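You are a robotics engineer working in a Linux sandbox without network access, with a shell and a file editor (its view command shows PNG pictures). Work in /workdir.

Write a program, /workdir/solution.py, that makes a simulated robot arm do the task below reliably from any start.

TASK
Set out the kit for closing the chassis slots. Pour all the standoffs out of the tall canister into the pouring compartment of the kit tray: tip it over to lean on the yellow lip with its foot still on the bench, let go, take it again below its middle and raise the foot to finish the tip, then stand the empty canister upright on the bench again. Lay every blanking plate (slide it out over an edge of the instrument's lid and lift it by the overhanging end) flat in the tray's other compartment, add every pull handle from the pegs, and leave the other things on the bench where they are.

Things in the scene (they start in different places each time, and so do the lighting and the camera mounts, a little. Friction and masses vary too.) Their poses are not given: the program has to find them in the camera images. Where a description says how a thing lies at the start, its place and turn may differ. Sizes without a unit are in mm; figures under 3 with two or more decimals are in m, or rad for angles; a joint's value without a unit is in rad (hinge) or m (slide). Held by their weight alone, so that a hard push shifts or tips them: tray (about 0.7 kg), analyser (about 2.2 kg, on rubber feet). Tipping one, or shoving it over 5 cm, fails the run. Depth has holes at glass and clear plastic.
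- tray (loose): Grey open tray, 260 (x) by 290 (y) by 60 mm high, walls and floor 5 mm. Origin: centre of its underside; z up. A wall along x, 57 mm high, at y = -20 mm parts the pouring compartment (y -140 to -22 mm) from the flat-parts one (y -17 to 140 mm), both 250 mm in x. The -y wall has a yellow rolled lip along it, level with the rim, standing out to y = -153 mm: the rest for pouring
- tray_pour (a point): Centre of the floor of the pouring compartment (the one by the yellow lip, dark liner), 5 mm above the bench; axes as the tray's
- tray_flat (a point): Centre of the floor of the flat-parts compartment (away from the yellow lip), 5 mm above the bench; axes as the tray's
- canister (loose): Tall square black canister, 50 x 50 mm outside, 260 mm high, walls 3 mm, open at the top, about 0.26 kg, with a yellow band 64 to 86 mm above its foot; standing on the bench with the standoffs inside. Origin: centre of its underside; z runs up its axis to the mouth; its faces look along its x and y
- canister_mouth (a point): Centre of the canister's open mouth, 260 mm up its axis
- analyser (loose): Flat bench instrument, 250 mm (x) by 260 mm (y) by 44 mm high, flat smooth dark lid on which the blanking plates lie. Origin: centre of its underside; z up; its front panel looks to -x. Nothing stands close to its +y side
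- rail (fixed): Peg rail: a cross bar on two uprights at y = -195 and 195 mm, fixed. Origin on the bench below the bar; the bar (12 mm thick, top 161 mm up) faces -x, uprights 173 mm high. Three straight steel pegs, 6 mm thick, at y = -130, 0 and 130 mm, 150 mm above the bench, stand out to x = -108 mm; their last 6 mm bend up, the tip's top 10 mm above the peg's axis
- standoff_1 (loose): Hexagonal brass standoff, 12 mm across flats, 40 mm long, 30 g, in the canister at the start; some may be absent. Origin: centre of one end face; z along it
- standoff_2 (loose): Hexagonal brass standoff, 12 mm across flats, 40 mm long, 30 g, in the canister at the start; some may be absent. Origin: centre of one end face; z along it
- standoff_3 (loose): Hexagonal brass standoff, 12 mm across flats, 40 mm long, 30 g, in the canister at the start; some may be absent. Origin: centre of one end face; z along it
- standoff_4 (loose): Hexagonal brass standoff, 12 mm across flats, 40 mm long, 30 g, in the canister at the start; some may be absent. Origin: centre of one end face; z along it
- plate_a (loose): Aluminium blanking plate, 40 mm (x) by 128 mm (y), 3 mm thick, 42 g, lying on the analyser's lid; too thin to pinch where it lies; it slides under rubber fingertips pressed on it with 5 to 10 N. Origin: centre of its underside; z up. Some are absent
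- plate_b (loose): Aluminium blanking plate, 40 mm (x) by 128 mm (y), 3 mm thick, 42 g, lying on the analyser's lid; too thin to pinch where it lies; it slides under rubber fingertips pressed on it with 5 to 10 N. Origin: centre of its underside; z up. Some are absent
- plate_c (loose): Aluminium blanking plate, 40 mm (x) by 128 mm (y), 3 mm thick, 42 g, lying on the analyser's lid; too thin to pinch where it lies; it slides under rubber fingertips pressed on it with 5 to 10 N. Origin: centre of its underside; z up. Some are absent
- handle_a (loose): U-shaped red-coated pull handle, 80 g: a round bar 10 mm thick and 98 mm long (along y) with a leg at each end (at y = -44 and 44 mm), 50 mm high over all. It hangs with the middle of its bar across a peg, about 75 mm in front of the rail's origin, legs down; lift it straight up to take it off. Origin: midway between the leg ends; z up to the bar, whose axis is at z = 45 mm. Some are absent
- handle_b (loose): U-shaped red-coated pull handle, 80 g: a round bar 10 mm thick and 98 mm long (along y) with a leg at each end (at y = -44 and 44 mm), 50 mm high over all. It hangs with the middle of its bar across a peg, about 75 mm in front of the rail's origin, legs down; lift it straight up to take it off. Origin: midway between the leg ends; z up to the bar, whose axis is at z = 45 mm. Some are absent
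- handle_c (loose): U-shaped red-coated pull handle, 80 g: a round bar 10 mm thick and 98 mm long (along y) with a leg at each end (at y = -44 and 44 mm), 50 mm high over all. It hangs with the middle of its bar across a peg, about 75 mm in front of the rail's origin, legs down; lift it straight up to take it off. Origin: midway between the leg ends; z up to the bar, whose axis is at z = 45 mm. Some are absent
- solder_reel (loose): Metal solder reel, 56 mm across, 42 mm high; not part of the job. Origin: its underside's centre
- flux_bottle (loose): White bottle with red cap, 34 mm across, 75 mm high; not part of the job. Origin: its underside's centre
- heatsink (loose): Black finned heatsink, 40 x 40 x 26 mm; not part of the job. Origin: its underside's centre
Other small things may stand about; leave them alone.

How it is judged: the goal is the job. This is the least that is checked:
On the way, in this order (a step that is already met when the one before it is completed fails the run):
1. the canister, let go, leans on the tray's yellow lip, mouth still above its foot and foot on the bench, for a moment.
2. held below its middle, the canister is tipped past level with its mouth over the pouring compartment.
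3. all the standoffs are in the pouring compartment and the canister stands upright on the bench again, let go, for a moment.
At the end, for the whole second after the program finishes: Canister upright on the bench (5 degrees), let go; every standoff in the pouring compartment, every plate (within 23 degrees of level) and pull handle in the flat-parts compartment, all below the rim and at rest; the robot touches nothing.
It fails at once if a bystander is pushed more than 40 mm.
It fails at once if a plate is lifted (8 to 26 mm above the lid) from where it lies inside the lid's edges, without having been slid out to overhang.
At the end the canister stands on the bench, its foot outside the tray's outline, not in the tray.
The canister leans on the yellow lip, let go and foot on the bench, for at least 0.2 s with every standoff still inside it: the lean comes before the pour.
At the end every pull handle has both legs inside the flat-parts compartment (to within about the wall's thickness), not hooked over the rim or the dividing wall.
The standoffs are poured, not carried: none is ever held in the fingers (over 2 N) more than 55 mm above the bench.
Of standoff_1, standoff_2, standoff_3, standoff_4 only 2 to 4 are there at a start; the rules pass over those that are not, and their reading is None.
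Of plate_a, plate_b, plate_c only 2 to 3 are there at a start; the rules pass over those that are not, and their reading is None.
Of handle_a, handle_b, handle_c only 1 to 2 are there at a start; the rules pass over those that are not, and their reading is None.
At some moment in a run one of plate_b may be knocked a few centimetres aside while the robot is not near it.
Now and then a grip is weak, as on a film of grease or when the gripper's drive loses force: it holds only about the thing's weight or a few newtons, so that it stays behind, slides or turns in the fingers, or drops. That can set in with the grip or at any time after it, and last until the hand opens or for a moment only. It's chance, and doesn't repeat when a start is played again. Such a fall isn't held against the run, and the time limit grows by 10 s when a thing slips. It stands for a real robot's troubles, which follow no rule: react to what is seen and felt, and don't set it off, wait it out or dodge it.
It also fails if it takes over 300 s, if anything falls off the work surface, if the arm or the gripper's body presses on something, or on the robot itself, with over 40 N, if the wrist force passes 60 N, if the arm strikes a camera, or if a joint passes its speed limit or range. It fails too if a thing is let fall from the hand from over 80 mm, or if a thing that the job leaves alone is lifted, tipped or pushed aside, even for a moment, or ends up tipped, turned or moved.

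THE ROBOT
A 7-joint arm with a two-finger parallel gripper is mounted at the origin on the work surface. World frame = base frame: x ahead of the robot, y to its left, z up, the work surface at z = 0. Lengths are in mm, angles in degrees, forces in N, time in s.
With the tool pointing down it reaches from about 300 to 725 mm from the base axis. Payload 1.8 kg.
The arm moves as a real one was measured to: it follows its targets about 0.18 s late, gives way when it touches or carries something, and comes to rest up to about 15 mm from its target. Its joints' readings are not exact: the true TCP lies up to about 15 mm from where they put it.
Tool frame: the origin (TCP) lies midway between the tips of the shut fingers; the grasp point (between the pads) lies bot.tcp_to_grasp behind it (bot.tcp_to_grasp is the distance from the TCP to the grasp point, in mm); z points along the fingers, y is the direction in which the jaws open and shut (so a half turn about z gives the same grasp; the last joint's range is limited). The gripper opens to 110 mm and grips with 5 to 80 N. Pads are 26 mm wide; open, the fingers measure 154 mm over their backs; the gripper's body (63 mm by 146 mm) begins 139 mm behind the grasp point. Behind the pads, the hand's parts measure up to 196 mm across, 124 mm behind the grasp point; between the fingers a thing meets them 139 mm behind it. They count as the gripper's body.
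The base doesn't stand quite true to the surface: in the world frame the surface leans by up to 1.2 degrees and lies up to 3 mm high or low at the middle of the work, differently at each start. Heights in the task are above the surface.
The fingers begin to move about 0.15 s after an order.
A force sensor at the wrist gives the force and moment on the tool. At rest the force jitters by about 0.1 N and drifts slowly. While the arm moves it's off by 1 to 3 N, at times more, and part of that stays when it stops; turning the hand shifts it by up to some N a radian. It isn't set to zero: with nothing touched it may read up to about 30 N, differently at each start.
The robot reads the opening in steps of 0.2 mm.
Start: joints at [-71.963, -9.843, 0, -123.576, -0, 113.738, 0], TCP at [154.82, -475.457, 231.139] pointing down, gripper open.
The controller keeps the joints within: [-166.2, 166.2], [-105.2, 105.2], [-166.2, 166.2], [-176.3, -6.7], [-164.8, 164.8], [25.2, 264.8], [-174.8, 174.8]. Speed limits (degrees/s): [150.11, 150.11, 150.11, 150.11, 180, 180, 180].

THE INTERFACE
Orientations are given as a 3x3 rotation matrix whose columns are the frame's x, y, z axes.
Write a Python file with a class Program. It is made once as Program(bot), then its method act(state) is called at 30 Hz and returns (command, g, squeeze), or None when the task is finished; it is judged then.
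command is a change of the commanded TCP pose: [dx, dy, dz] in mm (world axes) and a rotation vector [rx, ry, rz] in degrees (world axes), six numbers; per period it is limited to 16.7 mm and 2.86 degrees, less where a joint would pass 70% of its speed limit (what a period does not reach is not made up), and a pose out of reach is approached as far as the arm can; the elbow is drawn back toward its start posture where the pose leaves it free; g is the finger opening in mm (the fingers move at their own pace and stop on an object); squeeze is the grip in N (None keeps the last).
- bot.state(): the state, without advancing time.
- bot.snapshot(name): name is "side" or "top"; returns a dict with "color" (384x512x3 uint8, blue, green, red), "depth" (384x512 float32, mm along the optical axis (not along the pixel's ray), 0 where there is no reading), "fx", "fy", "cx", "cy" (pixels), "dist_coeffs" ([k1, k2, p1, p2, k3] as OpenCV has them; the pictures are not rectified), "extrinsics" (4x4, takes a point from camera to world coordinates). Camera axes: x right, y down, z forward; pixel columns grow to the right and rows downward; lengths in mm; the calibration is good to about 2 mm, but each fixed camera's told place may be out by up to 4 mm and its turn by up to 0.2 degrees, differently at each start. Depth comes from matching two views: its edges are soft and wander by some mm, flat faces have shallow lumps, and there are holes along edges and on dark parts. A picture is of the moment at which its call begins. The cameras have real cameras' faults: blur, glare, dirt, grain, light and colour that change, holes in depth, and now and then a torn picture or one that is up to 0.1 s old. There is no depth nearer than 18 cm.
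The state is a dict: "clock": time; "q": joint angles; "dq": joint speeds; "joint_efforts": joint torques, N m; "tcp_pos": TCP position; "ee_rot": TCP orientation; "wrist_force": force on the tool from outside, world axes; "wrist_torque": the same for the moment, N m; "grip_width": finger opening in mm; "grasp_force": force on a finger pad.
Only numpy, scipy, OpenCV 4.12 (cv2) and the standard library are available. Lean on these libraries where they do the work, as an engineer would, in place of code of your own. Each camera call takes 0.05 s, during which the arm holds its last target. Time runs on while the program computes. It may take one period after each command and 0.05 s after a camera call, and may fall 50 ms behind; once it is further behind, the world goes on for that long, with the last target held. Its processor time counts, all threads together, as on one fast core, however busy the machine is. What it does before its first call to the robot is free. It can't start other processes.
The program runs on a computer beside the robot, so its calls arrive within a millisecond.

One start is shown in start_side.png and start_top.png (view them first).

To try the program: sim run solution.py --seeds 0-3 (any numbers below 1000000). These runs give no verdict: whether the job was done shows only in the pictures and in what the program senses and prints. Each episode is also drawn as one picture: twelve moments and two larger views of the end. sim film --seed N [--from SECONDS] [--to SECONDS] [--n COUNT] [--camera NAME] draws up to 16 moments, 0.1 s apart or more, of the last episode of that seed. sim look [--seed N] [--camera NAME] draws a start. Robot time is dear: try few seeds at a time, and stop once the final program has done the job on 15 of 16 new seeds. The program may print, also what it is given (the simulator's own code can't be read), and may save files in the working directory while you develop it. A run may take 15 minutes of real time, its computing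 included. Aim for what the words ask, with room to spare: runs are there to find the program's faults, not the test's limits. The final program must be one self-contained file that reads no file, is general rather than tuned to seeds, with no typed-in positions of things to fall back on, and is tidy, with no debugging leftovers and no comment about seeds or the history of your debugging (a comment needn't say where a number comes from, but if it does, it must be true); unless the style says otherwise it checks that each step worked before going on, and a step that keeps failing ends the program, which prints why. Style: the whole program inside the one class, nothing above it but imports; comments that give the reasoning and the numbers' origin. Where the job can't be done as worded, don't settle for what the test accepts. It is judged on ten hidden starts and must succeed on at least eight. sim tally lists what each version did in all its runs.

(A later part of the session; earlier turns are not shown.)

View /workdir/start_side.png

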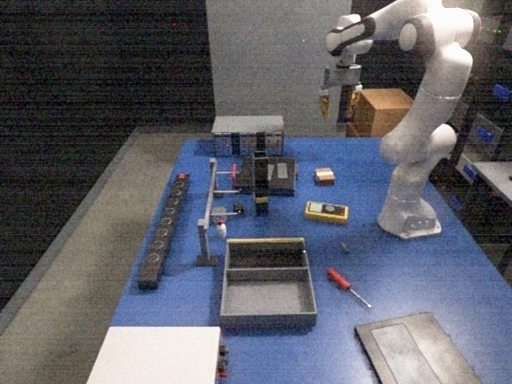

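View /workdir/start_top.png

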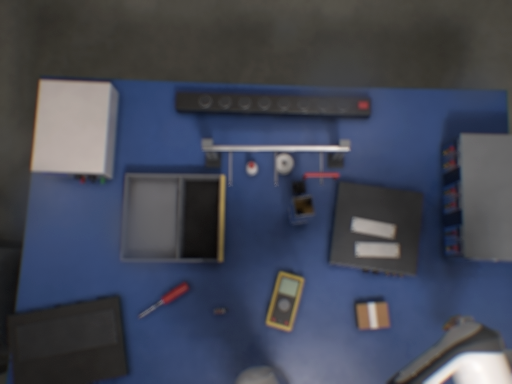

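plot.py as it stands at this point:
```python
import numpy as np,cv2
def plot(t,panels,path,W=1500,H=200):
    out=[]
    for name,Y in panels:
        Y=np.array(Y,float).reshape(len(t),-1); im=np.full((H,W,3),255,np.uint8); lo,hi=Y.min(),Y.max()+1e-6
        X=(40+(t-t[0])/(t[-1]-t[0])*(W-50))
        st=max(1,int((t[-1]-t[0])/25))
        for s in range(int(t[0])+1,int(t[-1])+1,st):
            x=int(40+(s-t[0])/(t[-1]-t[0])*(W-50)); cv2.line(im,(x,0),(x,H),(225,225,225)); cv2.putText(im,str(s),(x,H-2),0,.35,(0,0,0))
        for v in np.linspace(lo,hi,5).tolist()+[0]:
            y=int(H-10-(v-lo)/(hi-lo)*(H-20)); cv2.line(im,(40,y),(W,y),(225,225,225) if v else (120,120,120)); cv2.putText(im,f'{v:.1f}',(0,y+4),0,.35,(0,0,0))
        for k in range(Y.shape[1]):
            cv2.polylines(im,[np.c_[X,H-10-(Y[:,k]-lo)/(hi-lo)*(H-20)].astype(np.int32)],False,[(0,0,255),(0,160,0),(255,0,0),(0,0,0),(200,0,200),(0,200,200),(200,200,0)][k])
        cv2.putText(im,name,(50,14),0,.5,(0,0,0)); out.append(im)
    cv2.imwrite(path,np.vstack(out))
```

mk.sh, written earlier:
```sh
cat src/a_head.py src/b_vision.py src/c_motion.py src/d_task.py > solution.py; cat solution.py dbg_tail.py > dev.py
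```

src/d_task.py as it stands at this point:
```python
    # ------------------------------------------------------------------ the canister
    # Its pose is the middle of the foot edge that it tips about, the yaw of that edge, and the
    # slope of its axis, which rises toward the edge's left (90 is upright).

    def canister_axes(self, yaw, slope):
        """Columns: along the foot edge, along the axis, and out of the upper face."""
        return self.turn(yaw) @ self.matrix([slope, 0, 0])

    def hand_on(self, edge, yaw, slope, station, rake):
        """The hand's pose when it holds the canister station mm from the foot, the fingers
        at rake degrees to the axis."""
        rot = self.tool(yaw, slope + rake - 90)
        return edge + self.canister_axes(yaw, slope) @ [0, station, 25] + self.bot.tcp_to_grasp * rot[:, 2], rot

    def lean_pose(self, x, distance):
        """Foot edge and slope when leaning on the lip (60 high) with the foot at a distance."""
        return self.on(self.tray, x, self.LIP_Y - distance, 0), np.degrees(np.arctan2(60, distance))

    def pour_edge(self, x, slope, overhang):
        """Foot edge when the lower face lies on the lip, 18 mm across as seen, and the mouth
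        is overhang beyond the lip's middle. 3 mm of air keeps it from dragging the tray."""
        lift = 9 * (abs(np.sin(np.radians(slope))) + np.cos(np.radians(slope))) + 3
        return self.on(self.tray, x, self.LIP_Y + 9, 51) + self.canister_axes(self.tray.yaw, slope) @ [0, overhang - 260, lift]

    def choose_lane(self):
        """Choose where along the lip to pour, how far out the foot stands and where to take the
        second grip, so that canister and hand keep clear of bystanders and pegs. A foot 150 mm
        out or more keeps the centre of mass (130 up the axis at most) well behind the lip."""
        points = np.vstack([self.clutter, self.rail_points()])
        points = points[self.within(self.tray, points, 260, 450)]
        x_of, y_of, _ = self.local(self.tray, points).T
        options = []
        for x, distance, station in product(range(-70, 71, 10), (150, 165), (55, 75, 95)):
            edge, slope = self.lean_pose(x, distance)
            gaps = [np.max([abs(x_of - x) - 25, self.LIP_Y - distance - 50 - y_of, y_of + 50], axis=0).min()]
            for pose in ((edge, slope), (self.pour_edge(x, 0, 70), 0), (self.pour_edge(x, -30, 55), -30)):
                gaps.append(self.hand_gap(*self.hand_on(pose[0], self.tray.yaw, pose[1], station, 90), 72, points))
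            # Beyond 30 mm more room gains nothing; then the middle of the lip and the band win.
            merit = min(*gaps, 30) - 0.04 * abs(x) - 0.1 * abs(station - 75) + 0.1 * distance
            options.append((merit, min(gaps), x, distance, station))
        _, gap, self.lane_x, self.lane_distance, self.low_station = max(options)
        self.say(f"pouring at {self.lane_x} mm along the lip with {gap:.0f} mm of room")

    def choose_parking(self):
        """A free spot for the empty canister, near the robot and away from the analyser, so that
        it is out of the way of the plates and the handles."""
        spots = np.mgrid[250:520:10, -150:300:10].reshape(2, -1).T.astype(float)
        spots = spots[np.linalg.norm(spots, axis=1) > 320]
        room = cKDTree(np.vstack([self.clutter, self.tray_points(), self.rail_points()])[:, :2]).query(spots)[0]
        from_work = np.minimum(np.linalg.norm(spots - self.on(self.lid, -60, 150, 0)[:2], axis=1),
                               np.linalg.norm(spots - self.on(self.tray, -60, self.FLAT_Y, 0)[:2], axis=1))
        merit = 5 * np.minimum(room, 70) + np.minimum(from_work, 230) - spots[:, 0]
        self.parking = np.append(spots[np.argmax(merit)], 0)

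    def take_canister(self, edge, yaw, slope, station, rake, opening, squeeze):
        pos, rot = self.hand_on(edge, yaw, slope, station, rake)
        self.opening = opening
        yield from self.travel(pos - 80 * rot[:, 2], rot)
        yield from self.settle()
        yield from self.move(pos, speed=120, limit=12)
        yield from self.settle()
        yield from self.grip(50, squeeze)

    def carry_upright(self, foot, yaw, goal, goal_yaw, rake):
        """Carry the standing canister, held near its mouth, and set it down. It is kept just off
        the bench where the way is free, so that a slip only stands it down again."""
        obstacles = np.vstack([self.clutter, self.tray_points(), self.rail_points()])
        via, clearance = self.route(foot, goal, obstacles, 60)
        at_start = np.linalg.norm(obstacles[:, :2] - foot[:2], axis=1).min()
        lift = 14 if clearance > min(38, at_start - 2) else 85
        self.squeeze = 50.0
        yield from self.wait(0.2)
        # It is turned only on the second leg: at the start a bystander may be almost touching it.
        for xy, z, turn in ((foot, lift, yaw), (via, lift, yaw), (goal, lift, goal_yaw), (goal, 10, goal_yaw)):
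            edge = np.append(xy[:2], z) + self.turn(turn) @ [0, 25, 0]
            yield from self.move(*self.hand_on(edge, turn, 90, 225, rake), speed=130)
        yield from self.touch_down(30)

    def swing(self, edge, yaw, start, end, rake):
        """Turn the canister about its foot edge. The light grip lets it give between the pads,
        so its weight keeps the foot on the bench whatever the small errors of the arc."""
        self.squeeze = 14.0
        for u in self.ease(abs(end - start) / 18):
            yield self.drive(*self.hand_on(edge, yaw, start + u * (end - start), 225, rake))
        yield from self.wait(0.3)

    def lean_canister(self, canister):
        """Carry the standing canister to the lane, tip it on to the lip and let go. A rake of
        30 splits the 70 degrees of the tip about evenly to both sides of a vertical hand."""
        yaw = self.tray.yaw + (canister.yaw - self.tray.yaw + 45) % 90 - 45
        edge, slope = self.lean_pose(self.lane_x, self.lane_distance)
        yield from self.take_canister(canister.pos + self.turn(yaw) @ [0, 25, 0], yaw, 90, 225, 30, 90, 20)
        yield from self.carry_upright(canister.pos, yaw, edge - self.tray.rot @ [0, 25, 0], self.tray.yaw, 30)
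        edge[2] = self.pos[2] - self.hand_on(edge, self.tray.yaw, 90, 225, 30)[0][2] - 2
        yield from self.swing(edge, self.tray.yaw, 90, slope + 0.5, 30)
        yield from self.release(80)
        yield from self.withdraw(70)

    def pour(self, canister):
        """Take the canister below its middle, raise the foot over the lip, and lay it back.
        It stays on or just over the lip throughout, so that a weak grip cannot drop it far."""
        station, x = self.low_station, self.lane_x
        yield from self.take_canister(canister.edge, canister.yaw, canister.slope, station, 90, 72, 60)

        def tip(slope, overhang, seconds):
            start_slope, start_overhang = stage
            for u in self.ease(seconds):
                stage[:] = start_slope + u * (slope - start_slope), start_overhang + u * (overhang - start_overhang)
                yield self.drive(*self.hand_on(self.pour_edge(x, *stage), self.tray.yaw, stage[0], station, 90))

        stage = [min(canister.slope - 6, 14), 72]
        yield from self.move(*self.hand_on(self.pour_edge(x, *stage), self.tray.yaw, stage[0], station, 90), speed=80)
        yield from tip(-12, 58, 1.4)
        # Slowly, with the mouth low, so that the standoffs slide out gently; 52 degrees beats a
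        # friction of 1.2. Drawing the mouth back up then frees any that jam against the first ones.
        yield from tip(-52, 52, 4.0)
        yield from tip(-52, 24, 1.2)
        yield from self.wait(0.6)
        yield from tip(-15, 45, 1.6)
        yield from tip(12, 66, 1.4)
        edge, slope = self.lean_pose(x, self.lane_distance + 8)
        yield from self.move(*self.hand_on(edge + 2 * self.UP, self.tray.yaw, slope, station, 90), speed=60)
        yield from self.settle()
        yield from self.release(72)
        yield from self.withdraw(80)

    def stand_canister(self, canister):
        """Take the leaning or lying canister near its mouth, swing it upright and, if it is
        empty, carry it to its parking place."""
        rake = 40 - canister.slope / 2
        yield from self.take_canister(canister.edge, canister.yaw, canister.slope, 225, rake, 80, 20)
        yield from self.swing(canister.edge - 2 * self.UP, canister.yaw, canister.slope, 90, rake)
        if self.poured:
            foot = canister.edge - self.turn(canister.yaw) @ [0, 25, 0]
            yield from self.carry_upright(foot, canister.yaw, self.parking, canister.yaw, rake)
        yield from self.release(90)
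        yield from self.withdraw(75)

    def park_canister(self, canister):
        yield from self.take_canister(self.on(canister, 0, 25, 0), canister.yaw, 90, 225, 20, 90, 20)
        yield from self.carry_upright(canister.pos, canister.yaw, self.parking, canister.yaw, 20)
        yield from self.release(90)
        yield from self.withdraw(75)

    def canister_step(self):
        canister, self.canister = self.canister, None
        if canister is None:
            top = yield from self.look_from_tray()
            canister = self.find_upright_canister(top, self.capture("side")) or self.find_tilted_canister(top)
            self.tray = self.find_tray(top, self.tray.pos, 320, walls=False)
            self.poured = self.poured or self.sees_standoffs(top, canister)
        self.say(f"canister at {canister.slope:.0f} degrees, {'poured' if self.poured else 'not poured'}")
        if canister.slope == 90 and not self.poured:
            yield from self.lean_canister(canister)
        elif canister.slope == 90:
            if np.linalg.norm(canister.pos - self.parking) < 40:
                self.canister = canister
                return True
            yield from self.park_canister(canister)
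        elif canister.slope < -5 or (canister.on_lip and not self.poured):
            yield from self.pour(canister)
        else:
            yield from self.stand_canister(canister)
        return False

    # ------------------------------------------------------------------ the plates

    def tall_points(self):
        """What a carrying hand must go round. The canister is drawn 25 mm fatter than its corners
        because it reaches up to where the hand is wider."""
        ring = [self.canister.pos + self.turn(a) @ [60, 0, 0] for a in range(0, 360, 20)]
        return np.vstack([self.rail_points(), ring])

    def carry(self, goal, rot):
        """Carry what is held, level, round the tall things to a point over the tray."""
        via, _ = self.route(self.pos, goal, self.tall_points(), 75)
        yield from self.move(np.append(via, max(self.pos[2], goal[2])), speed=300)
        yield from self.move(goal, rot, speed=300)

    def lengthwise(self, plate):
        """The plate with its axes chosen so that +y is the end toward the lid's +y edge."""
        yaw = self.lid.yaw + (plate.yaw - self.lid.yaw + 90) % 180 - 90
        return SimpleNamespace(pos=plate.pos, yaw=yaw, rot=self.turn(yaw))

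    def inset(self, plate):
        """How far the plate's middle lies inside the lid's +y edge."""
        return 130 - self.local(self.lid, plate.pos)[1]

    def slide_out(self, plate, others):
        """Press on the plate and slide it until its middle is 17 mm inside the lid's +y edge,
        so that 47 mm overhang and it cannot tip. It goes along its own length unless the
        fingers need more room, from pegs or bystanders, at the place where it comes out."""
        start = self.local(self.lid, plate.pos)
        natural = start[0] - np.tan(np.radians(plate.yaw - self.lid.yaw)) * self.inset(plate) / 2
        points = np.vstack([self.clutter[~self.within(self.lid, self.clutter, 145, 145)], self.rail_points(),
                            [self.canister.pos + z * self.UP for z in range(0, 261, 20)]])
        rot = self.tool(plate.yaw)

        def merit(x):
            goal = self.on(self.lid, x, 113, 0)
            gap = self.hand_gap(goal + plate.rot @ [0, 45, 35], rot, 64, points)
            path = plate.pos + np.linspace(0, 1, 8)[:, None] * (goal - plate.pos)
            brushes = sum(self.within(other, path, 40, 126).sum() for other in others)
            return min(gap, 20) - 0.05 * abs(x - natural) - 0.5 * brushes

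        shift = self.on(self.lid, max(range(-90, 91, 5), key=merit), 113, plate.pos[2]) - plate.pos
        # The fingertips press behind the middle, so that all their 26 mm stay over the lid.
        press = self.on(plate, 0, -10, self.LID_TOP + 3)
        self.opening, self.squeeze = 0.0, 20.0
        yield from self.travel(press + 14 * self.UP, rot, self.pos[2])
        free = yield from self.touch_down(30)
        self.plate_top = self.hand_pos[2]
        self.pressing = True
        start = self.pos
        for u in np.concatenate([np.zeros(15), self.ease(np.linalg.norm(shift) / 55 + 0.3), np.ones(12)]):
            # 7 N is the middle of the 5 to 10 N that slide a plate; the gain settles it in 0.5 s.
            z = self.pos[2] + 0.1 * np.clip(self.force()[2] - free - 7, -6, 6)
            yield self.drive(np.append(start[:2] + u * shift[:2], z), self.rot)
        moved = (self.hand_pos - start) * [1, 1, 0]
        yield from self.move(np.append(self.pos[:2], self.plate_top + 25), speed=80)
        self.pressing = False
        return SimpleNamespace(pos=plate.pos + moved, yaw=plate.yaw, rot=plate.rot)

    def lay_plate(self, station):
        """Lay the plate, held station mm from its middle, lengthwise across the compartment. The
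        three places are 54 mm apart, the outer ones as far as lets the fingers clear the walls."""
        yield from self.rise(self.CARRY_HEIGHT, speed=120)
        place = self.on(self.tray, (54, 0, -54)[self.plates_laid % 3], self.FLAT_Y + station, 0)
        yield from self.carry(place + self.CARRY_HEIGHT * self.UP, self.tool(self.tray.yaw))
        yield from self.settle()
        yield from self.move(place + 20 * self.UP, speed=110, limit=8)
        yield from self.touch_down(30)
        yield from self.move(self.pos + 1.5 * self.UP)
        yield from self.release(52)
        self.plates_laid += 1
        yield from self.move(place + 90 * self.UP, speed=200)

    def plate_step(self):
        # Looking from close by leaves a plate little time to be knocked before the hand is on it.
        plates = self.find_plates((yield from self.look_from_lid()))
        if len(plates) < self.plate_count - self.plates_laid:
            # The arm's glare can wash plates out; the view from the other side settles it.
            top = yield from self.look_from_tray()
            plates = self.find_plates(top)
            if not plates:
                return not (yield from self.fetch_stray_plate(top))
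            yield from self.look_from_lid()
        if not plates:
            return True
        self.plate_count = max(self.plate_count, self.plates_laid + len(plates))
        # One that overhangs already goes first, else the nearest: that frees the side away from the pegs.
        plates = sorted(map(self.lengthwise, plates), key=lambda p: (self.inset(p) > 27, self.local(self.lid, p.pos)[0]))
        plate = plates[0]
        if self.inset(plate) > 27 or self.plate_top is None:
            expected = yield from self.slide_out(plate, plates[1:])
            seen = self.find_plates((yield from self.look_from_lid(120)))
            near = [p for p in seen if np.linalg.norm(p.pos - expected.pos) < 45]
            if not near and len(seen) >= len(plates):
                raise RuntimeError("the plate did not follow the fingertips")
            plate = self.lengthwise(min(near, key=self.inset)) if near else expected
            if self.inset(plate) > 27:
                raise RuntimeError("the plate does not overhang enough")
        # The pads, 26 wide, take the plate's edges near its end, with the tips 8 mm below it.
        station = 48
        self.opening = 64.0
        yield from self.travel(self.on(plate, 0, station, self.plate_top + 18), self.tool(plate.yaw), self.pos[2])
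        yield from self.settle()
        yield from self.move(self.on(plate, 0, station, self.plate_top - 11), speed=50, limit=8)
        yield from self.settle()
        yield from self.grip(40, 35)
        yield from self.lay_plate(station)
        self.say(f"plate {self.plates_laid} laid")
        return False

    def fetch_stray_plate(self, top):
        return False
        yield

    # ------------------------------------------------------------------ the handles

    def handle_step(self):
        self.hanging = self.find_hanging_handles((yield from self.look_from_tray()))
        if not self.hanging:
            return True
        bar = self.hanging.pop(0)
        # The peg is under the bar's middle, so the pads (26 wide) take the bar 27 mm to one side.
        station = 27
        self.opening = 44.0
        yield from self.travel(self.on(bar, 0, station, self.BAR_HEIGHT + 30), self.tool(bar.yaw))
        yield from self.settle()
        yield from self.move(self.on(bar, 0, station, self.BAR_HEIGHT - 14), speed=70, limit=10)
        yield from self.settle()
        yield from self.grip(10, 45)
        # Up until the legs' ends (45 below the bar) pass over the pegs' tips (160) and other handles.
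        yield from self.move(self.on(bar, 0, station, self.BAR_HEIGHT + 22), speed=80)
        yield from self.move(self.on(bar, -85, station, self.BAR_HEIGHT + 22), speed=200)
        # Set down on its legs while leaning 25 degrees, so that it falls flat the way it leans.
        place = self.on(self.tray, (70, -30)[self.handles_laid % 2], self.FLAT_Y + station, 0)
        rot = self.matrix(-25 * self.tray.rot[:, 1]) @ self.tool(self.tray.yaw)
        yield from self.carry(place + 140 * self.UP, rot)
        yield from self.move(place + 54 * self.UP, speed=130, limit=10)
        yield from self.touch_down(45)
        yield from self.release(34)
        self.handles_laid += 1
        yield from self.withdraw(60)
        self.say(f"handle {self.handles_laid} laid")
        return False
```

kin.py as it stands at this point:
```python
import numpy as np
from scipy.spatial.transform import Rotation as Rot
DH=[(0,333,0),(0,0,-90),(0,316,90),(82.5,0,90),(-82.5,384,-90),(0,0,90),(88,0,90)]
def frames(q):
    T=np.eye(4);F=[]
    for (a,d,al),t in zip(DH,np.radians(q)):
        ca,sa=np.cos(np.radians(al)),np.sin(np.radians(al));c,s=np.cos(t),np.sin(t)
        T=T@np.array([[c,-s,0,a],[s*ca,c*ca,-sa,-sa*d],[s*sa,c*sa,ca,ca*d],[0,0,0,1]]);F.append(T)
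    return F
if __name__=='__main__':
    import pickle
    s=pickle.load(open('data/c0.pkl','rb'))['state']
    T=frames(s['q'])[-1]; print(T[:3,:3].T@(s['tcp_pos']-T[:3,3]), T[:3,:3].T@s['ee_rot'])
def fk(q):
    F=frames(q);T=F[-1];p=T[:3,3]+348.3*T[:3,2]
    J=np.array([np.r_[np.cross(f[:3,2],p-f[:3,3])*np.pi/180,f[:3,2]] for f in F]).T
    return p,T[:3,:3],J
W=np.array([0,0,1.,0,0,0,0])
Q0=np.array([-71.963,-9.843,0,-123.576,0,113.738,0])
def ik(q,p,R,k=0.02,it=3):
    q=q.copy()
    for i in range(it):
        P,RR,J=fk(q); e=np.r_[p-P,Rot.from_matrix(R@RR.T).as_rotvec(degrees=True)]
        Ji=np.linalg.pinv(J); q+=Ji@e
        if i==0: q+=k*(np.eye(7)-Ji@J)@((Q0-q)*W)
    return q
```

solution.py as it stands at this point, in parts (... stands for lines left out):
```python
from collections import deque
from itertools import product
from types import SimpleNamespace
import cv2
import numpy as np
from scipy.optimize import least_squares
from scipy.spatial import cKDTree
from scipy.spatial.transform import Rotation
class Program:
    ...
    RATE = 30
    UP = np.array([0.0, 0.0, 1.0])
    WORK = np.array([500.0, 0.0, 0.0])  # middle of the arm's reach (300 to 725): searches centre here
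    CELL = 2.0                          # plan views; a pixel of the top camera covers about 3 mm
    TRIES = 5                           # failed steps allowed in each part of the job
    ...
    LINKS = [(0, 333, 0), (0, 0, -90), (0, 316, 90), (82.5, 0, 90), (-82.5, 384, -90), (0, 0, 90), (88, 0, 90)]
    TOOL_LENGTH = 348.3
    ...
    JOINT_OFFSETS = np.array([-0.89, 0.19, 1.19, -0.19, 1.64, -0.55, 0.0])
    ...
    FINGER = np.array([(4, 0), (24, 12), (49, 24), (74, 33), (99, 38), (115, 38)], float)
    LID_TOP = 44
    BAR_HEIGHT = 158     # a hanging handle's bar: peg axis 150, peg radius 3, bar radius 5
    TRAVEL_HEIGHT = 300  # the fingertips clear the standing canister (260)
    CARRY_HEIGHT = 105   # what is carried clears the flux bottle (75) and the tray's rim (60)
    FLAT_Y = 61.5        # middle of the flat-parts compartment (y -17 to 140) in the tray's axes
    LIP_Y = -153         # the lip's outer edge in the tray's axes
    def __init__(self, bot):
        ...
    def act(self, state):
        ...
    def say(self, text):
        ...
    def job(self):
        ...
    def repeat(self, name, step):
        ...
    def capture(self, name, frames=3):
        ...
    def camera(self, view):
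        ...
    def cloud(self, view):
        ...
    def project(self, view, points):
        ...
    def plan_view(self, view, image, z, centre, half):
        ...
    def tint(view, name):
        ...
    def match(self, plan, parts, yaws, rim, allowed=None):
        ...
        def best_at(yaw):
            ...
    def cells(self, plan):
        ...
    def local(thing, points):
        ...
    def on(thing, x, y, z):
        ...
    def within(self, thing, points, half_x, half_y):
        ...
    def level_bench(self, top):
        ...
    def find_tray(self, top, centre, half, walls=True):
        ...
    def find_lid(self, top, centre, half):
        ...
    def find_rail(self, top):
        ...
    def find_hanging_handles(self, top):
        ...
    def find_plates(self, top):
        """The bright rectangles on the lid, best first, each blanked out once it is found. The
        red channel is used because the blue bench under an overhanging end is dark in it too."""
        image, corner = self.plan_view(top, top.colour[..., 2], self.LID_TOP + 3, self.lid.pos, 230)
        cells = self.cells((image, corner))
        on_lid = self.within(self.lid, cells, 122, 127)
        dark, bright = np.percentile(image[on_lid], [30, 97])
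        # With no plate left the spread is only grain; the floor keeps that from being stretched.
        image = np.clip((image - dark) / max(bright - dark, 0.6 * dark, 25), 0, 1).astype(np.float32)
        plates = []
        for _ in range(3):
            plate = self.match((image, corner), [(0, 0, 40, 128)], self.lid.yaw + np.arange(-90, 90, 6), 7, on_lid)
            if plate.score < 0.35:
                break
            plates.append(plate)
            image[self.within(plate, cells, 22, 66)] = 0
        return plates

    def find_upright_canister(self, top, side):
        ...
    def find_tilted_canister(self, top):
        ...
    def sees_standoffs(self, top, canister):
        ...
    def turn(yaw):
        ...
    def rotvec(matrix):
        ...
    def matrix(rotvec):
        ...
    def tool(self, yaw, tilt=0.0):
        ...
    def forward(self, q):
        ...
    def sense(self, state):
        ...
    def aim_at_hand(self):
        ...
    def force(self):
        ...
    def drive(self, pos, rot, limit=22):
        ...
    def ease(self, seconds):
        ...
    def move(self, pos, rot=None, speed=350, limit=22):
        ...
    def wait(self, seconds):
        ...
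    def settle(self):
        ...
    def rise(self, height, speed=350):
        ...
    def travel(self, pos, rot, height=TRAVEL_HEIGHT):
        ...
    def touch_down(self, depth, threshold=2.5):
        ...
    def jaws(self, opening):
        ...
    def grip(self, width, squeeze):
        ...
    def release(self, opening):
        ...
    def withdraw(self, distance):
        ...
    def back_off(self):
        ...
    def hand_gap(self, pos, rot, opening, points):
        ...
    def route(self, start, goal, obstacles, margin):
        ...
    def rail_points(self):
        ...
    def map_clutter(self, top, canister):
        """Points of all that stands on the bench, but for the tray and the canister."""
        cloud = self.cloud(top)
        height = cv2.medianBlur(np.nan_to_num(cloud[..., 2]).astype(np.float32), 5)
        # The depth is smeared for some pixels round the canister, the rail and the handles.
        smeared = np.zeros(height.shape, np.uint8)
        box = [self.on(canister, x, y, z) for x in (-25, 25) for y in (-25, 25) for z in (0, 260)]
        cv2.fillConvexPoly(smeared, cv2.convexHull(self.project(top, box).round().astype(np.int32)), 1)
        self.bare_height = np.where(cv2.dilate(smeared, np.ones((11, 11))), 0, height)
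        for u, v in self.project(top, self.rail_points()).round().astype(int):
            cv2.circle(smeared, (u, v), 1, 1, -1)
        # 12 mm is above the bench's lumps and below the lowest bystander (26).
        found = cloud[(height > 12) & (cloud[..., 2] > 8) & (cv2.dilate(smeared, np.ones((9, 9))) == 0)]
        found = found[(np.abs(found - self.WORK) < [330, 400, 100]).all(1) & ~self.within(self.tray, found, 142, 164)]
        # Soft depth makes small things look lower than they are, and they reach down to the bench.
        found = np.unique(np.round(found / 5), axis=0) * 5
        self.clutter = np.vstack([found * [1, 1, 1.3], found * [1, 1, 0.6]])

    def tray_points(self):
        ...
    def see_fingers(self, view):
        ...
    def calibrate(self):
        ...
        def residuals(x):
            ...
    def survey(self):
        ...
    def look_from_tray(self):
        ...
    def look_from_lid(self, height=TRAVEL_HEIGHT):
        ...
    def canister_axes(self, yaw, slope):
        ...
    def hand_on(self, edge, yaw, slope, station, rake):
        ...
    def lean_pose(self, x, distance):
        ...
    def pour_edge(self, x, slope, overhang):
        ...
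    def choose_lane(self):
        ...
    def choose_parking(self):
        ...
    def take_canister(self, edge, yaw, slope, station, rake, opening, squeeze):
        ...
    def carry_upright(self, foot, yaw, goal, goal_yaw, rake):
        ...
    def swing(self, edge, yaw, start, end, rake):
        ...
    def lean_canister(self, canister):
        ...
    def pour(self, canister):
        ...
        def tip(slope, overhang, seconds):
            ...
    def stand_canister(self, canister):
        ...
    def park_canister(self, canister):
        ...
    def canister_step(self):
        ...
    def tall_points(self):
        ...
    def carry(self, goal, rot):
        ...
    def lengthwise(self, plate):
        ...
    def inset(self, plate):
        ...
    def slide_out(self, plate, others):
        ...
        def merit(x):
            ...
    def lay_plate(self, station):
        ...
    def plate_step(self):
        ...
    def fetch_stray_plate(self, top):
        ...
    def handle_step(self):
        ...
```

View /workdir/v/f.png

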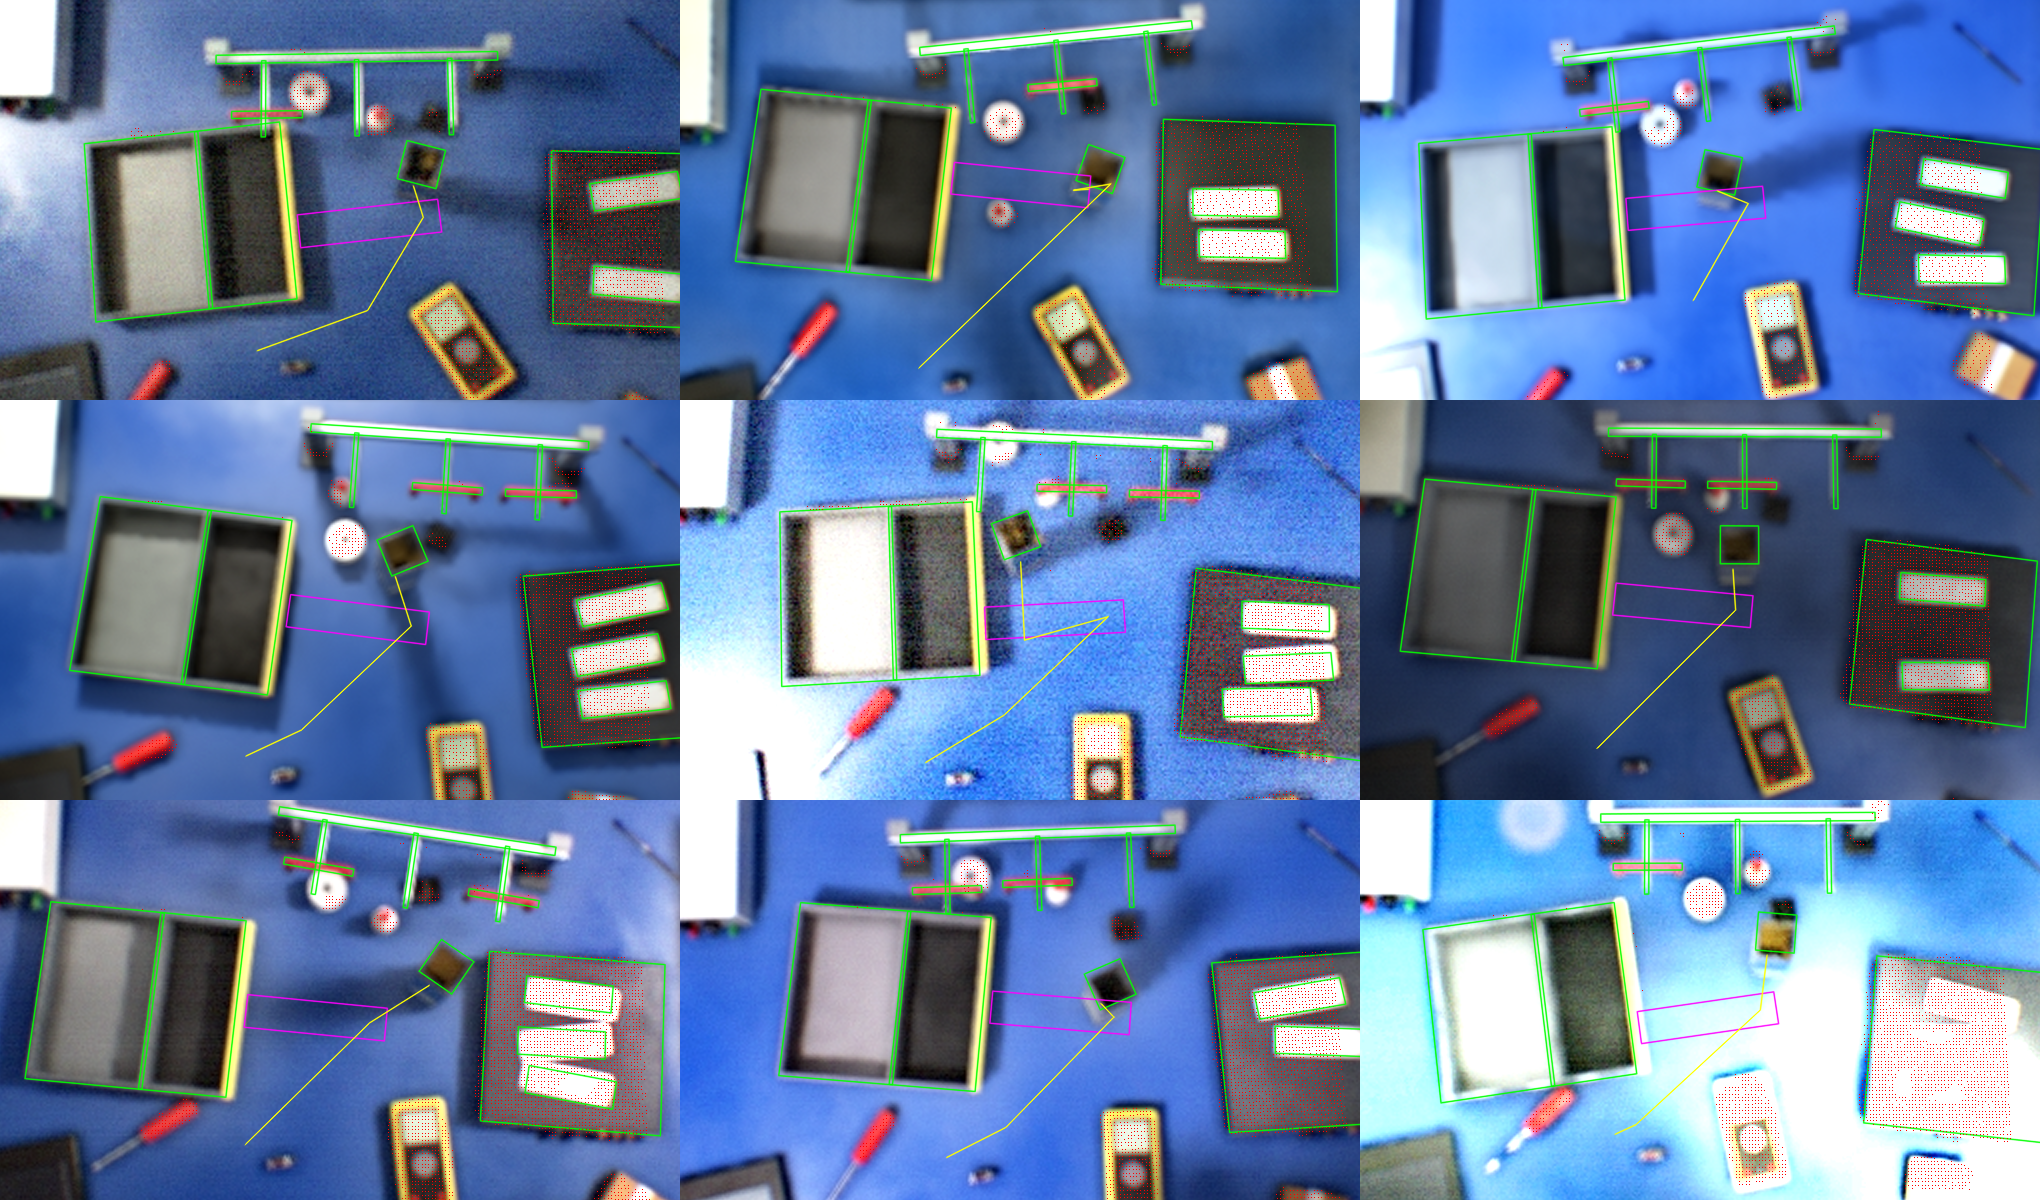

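```bash
cd /workdir; cat > ed.py <<'E'
def rep(f,a,b):
    p='/workdir/src/'+f+'.py'; s=open(p).read(); assert s.count(a)==1,(f,a,s.count(a)); open(p,'w').write(s.replace(a,b))
def between(f,a,b,new):
    p='/workdir/src/'+f+'.py'; s=open(p).read(); i=s.index(a); j=s.index(b,i) if b else len(s); open(p,'w').write(s[:i]+new+s[j:])
E
python3 - <<'E'
from ed import *
rep('b_vision','''            plates.append(plate)
''','''            # Overexposure makes a plate look up to 10 mm bigger; a shape of that size centres it.
            near = np.linalg.norm(cells - plate.pos, axis=2) < 10
            plate = max((self.match((image, corner), [(0, 0, 40 + grow, 128 + grow)], plate.yaw + np.array([-2, 2]), 7, near)
                         for grow in (0, 5, 10)), key=lambda p: p.score)
            plates.append(plate)
''')
between('c_motion',"        # 12 mm is above the bench's lumps","        # Soft depth makes",'''        # 12 mm is above the bench's lumps; what is lower shows by being less blue than the bench.
        blue, _, red = cv2.split(cv2.blur(top.colour, (3, 3)))
        blueness = np.clip(255 * (blue - red) / (blue + red + 20), 0, 255).astype(np.uint8)
        bench = cv2.medianBlur(blueness, 61)
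        unlike = (blueness < 0.45 * bench) & (bench > 50)
        cloud[unlike, 2] = np.maximum(cloud[unlike, 2], 15)
        found = cloud[((height > 12) | unlike) & (cloud[..., 2] > 8) & (cv2.dilate(smeared, np.ones((7, 7))) == 0)]
        found = found[(np.abs(found - self.WORK) < [330, 400, 100]).all(1) & ~self.within(self.tray, found, 142, 166)]
''')
rep('d_task','''np.mgrid[250:520:10, -150:300:10].reshape(2, -1).T.astype(float)
        spots = spots[np.linalg.norm(spots, axis=1) > 320]''','''np.mgrid[310:520:10, -150:300:10].reshape(2, -1).T.astype(float)''')
between('d_task',"        # Looking from close by leaves","        # One that overhangs",'''        top = yield from self.look_from_tray()
        plates = self.find_plates(top)
        self.plate_count = max(self.plate_count, self.plates_laid + len(plates))
        if not plates:
            return not (yield from self.fetch_stray_plate(top))
        # A second look from close by leaves a plate little time to be knocked before the hand is
        # on it. The first stands if the arm or its glare now hides one.
        closer = self.find_plates((yield from self.look_from_lid()))
        if len(closer) >= len(plates):
            plates = closer
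''')
E
sed -i 's/90, 72, 60/90, 68, 60/; s/90), 72, points/90), 68, points/; s/self.release(72)/self.release(68)/' src/d_task.py
sh mk.sh; python3 tv.py; cp v/f.png v/f0.png; time sim run dev.py --seeds 0-1
```

```text
0 4.8s pouring at 0 mm along the lip with 62 mm of room; found 2 plates and 1 handles;  (165, 75) C [498. -66.   0.] 15 clr 73 72 H [0.64] P [0.72, 0.61]
1 4.8s pouring at 0 mm along the lip with 35 mm of room; found 2 plates and 2 handles;  (165, 75) C [490. -24.   0.] -9 clr 93 74 H [0.7, 0.69] P [0.75, 0.74]
2 5.0s pouring at -30 mm along the lip with 33 mm of room; found 2 plates and 1 handles;  (165, 75) C [496. -34.   0.] -15 clr 71 61 H [0.69] P [0.7, 0.67]
3 4.7s pouring at 0 mm along the lip with 50 mm of room; found 2 plates and 2 handles;  (165, 75) C [503.  26.   0.] 13 clr 68 81 H [0.63, 0.57] P [0.73, 0.72]
4 4.4s pouring at 50 mm along the lip with 4 mm of room; found 2 plates and 1 handles;  (150, 75) C [515. -67.   0.] -21 clr 71 46 H [0.7] P [0.79, 0.8]
5 4.9s pouring at 0 mm along the lip with 32 mm of room; found 3 plates and 1 handles;  (165, 75) C [489.  12.   0.] -12 clr 85 61 H [0.32] P [0.73, 0.67, 0.76]
6 5.0s pouring at 0 mm along the lip with 34 mm of room; found 3 plates and 2 handles;  (165, 75) C [509.  69.   0.] 11 clr 103 62 H [0.73, 0.75] P [0.74, 0.75, 0.75]
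7 5.3s pouring at 0 mm along the lip with 45 mm of room; found 3 plates and 2 handles;  (165, 75) C [527. -18.   0.] 24 clr 60 93 H [0.68, 0.75] P [0.75, 0.75, 0.72]
8 4.6s pouring at -50 mm along the lip with 35 mm of room; found 3 plates and 2 handles;  (165, 75) C [558.  62.   0.] 21 clr 41 61 H [0.66, 0.76] P [0.83, 0.81, 0.82]
9 4.8s pouring at -20 mm along the lip with 36 mm of room; found 2 plates and 2 handles;  (165, 75) C [529.  -1.   0.] 1 clr 68 60 H [0.75, 0.72] P [0.71, 0.71]
10 5.5s pouring at 0 mm along the lip with 76 mm of room; found 3 plates and 2 handles;  (165, 75) C [493. -76.   0.] -34 clr 82 83 H [0.75, 0.7] P [0.76, 0.71, 0.76]
11 4.9s pouring at 0 mm along the lip with 44 mm of room; found 3 plates and 1 handles;  (165, 75) C [491.  14.   0.] -25 clr 115 68 H [0.71] P [0.75, 0.69, 0.69]
12 5.4s pouring at 0 mm along the lip with 53 mm of room; found 2 plates and 2 handles;  (165, 75) C [476. -42.   0.] 22 clr 102 64 H [0.7, 0.61] P [0.8, 0.8]
13 4.3s pouring at -10 mm along the lip with 32 mm of room; found 0 plates and 1 handles;  (165, 75) C [525. -36.   0.] -5 clr 76 69 H [0.44] P []
seed 0: stopped at 25.07 s: the program stopped with an error, or used up its computing time (25.07 s, 0.88 s of it while the program computed)
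  peaks (forces smoothed over 0.04 s; joint_speed as a share of its limit): {'wrist_N': 5.74, 'joint_speed': 0.47}
  printed:
    Traceback (most recent call last):
    numpy._core._exceptions._UFuncOutputCastingError: Cannot cast ufunc 'multiply' output from dtype('float64') to dtype('bool') with casting rule 'same_kind'
    
    During handling of the above exception, another exception occurred:
    
    Traceback (most recent call last):
      File "/workdir/dev.py", line 992, in act
        try: r=super().act(st)
               ~~~~~~~~~~~^^^^
      File "/workdir/dev.py", line 63, in act
        return next(self.steps, None)
      File "/workdir/dev.py", line 72, in job
        yield from self.repeat("canister", self.canister_step)
      File "/workdir/dev.py", line 85, in repeat
        if (yield from step()):
            ^^^^^^^^^^^^^^^^^
      File "/workdir/dev.py", line 818, in canister_step
        canister = self.find_upright_canister(top, self.capture("side")) or self.find_tilted_canister(top)
                                                                            ~~~~~~~~~~~~~~~~~~~~~~~~~^^^^^
      File "/workdir/dev.py", line 1002, in find_tilted_canister
        def find_tilted_canister(s,*a): return s.show('tilted',super().find_tilted_canister(*a))
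                                               ~~~~~~^^^^^^^^^^^^^^^^^^^^^^^^^^^^^^^^^^^^^^^^^^^
      File "/workdir/dev.py", line 1000, in show
        s.say('    '+n+' '+('None' if o is None else ' '.join(map(f,o)) if isinstance(o,list) else f(o))); return o
                                                                                                   ~^^^
      File "/workdir/dev.py", line 999, in <lambda>
        f=lambda o:'('+' '.join(f'{k}={np.round(v,1) if k!="score" else round(v,2)}' for k,v in vars(o).items() if k!='rot')+')'
                       ~~~~~~~~^^^^^^^^^^^^^^^^^^^^^^^^^^^^^^^^^^^^^^^^^^^^^^^^^^^^^^^^^^^^^^^^^^^^^^^^^^^^^^^^^^^^^^^^^^^^^
      File "/workdir/dev.py", line 999, in <genexpr>
        f=lambda o:'('+' '.join(f'{k}={np.round(v,1) if k!="score" else round(v,2)}' for k,v in vars(o).items() if k!='rot')+')'
                                       ~~~~~~~~^^^^^
    numpy._core._exceptions._UFuncOutputCastingError: Cannot cast ufunc 'multiply' output from dtype('float64') to dtype('bool') with casting rule 'same_kind'
    TAG runs/r41672
       7.6 s  hand-eye fit from 4 views; top camera moved [-1.  -1.8  1.1]
       7.6 s      handles (pos=[642.1 -21.1 158. ] yaw=-0.0 score=0.69) (pos=[ 628.6 -151.   158. ] yaw=-2.4 score=0.68)
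       7.6 s      plates (pos=[ 460. -304.   47.] yaw=11.6 score=0.75) (pos=[ 396. -330.   47.] yaw=12.4 score=0.74)
       7.6 s      upright (pos=[488.2 -24.4   0. ] yaw=-7.2 slope=90)
       7.6 s  pouring at 0 mm along the lip with 35 mm of room
       7.6 s      tray [447. 297.   0.] 7 lid [ 460. -310.   44.] 6 park [370.  60.   0.] lane (0, 165, 75)
       7.6 s  found 2 plates and 2 handles
       7.6 s  canister at 90 degrees, not poured
seed 1: stopped at 26.65 s: the program stopped with an error, or used up its computing time (26.65 s, 1.32 s of it while the program computed)
  peaks (forces smoothed over 0.04 s; joint_speed as a share of its limit): {'wrist_N': 4.28, 'joint_speed': 0.47}
  printed:
    Traceback (most recent call last):
    numpy._core._exceptions._UFuncOutputCastingError: Cannot cast ufunc 'multiply' output from dtype('float64') to dtype('bool') with casting rule 'same_kind'
    
    During handling of the above exception, another exception occurred:
    
    Traceback (most recent call last):
      File "/workdir/dev.py", line 992, in act
        try: r=super().act(st)
               ~~~~~~~~~~~^^^^
      File "/workdir/dev.py", line 63, in act
        return next(self.steps, None)
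      File "/workdir/dev.py", line 72, in job
        yield from self.repeat("canister", self.canister_step)
      File "/workdir/dev.py", line 85, in repeat
        if (yield from step()):
            ^^^^^^^^^^^^^^^^^
      File "/workdir/dev.py", line 818, in canister_step
        canister = self.find_upright_canister(top, self.capture("side")) or self.find_tilted_canister(top)
                                                                            ~~~~~~~~~~~~~~~~~~~~~~~~~^^^^^
      File "/workdir/dev.py", line 1002, in find_tilted_canister
        def find_tilted_canister(s,*a): return s.show('tilted',super().find_tilted_canister(*a))
                                               ~~~~~~^^^^^^^^^^^^^^^^^^^^^^^^^^^^^^^^^^^^^^^^^^^
      File "/workdir/dev.py", line 1000, in show
        s.say('    '+n+' '+('None' if o is None else ' '.join(map(f,o)) if isinstance(o,list) else f(o))); return o
                                                                                                   ~^^^
      File "/workdir/dev.py", line 999, in <lambda>
        f=lambda o:'('+' '.join(f'{k}={np.round(v,1) if k!="score" else round(v,2)}' for k,v in vars(o).items() if k!='rot')+')'
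                       ~~~~~~~~^^^^^^^^^^^^^^^^^^^^^^^^^^^^^^^^^^^^^^^^^^^^^^^^^^^^^^^^^^^^^^^^^^^^^^^^^^^^^^^^^^^^^^^^^^^^^
      File "/workdir/dev.py", line 999, in <genexpr>
        f=lambda o:'('+' '.join(f'{k}={np.round(v,1) if k!="score" else round(v,2)}' for k,v in vars(o).items() if k!='rot')+')'
                                       ~~~~~~~~^^^^^
    numpy._core._exceptions._UFuncOutputCastingError: Cannot cast ufunc 'multiply' output from dtype('float64') to dtype('bool') with casting rule 'same_kind'
    TAG runs/r71732
       7.6 s  hand-eye fit from 4 views; top camera moved [ 0.3 -6.7  1.3]
       7.6 s      handles (pos=[622.2 -14.1 158. ] yaw=-4.8 score=0.64)
       7.6 s      plates (pos=[ 394. -334.   47.] yaw=9.2 score=0.72) (pos=[ 320. -330.   47.] yaw=-4.4 score=0.61)
       7.6 s      upright (pos=[498.7 -69.6   0. ] yaw=13.7 slope=90)
       7.6 s  pouring at 0 mm along the lip with 61 mm of room
       7.6 s      tray [468. 345.   0.] -6 lid [ 390. -330.   44.] 1 park [310.  60.   0.] lane (0, 165, 75)
       7.6 s  found 2 plates and 1 handles
       7.6 s  canister at 90 degrees, not poured
seed 0 drawn, picture: /workdir/pics/film_21_0.png
seed 1 drawn, picture: /workdir/pics/film_21_1.png
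2 run

real	2m8.674s
user	0m0.069s
sys	0m0.019s
```

```bash
cd /workdir; wc -l src/*; sed -i 's/np.round(v,1) if/np.round(np.asarray(v,float),1) if/' dbg_tail.py; cat > rp.py <<'E'
import numpy as np,cv2,pickle,glob,sys
from solution import Program
from plot import plot
st0=pickle.load(open('data/c0.pkl','rb'))['state']
class Bot:
    tcp_to_grasp=18.9
    def state(s): return st0
def views(tag):
    return [pickle.load(open(f,'rb')) for f in sorted(glob.glob(f'runs/{tag}/v*.pk'))]
def prog(V,i):
    p=Program(Bot()); p.__dict__.update(V[i][2])
    for t,v,_ in V[:2]:
        px=np.indices(v.depth.shape,float)[::-1].reshape(2,-1).T.copy()
        p.rays[v.name]=cv2.convertPointsToHomogeneous(cv2.undistortPoints(px[:,None],v.matrix,v.dist)).reshape(384,512,3)
    p.first_view=V[0][1]; c=p.find_upright_canister(V[0][1],V[1][1]); p.map_clutter(V[0][1],c)
    return p
def lg(tag,a=0,b=999):
    L=np.array(pickle.load(open(f'runs/{tag}/log.pk','rb'))); L=L[(L[:,0]>a)&(L[:,0]<b)]
    plot(L[:,0],[('pos',L[:,4:7]),('err',L[:,15:18]),('rot err',L[:,12:15]),('F',L[:,7:10]),('grip',L[:,10:12])],'v/p.png',H=170); return L
def sheet(tag,I=None,k=1.3,nc=4):
    V=views(tag); ims=[]
    for i,(t,v,_) in enumerate(V):
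        if (I is None and (i<8 or v.name=='side')) or (I is not None and i not in I): continue
        im=v.colour.clip(0,255).astype(np.uint8); im=im[115:335,80:460] if v.name=='top' else im[130:350,80:460]
        im=cv2.resize(im,None,fx=k,fy=k,interpolation=cv2.INTER_CUBIC); cv2.putText(im,f'{i} {t:.1f}',(2,16),0,.6,(0,255,255),2); ims.append(im)
    while len(ims)%nc: ims.append(ims[0]*0)
    cv2.imwrite('v/f.png',np.vstack([np.hstack(ims[i:i+nc]) for i in range(0,len(ims),nc)]))
E
python3 -c "
from rp import *
for t in('r41672','r71732'):
    V=views(t);p=prog(V,8);c=p.find_tilted_canister(V[8][1]);print(c,p.local(p.tray,c.edge),p.sees_standoffs(V[8][1],c))
lg(t)"; sim film --seed 1 --from 10 --to 25 --n 12
```

View /workdir/v/p.png

View /workdir/pics/film_21_1.png

```text
   94 src/a_head.py
  265 src/b_vision.py
  311 src/c_motion.py
  304 src/d_task.py
  974 total
   0.0 s  brass 0.0
namespace(edge=array([495.55176087, -24.08485803,   0.        ]), yaw=np.float64(8.518196365032622), slope=np.float64(19.3705579764495), on_lip=np.True_) [   7.50011824 -324.63508995    0.        ] False
   0.0 s  brass 0.0
namespace(edge=array([437.94439598,  23.83053734,   0.        ]), yaw=np.float64(-6.363986512810527), slope=np.float64(19.642424234345995), on_lip=np.True_) [   5.44647567 -322.62585933    0.        ] False
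picture: /workdir/pics/part_0_1.png
```

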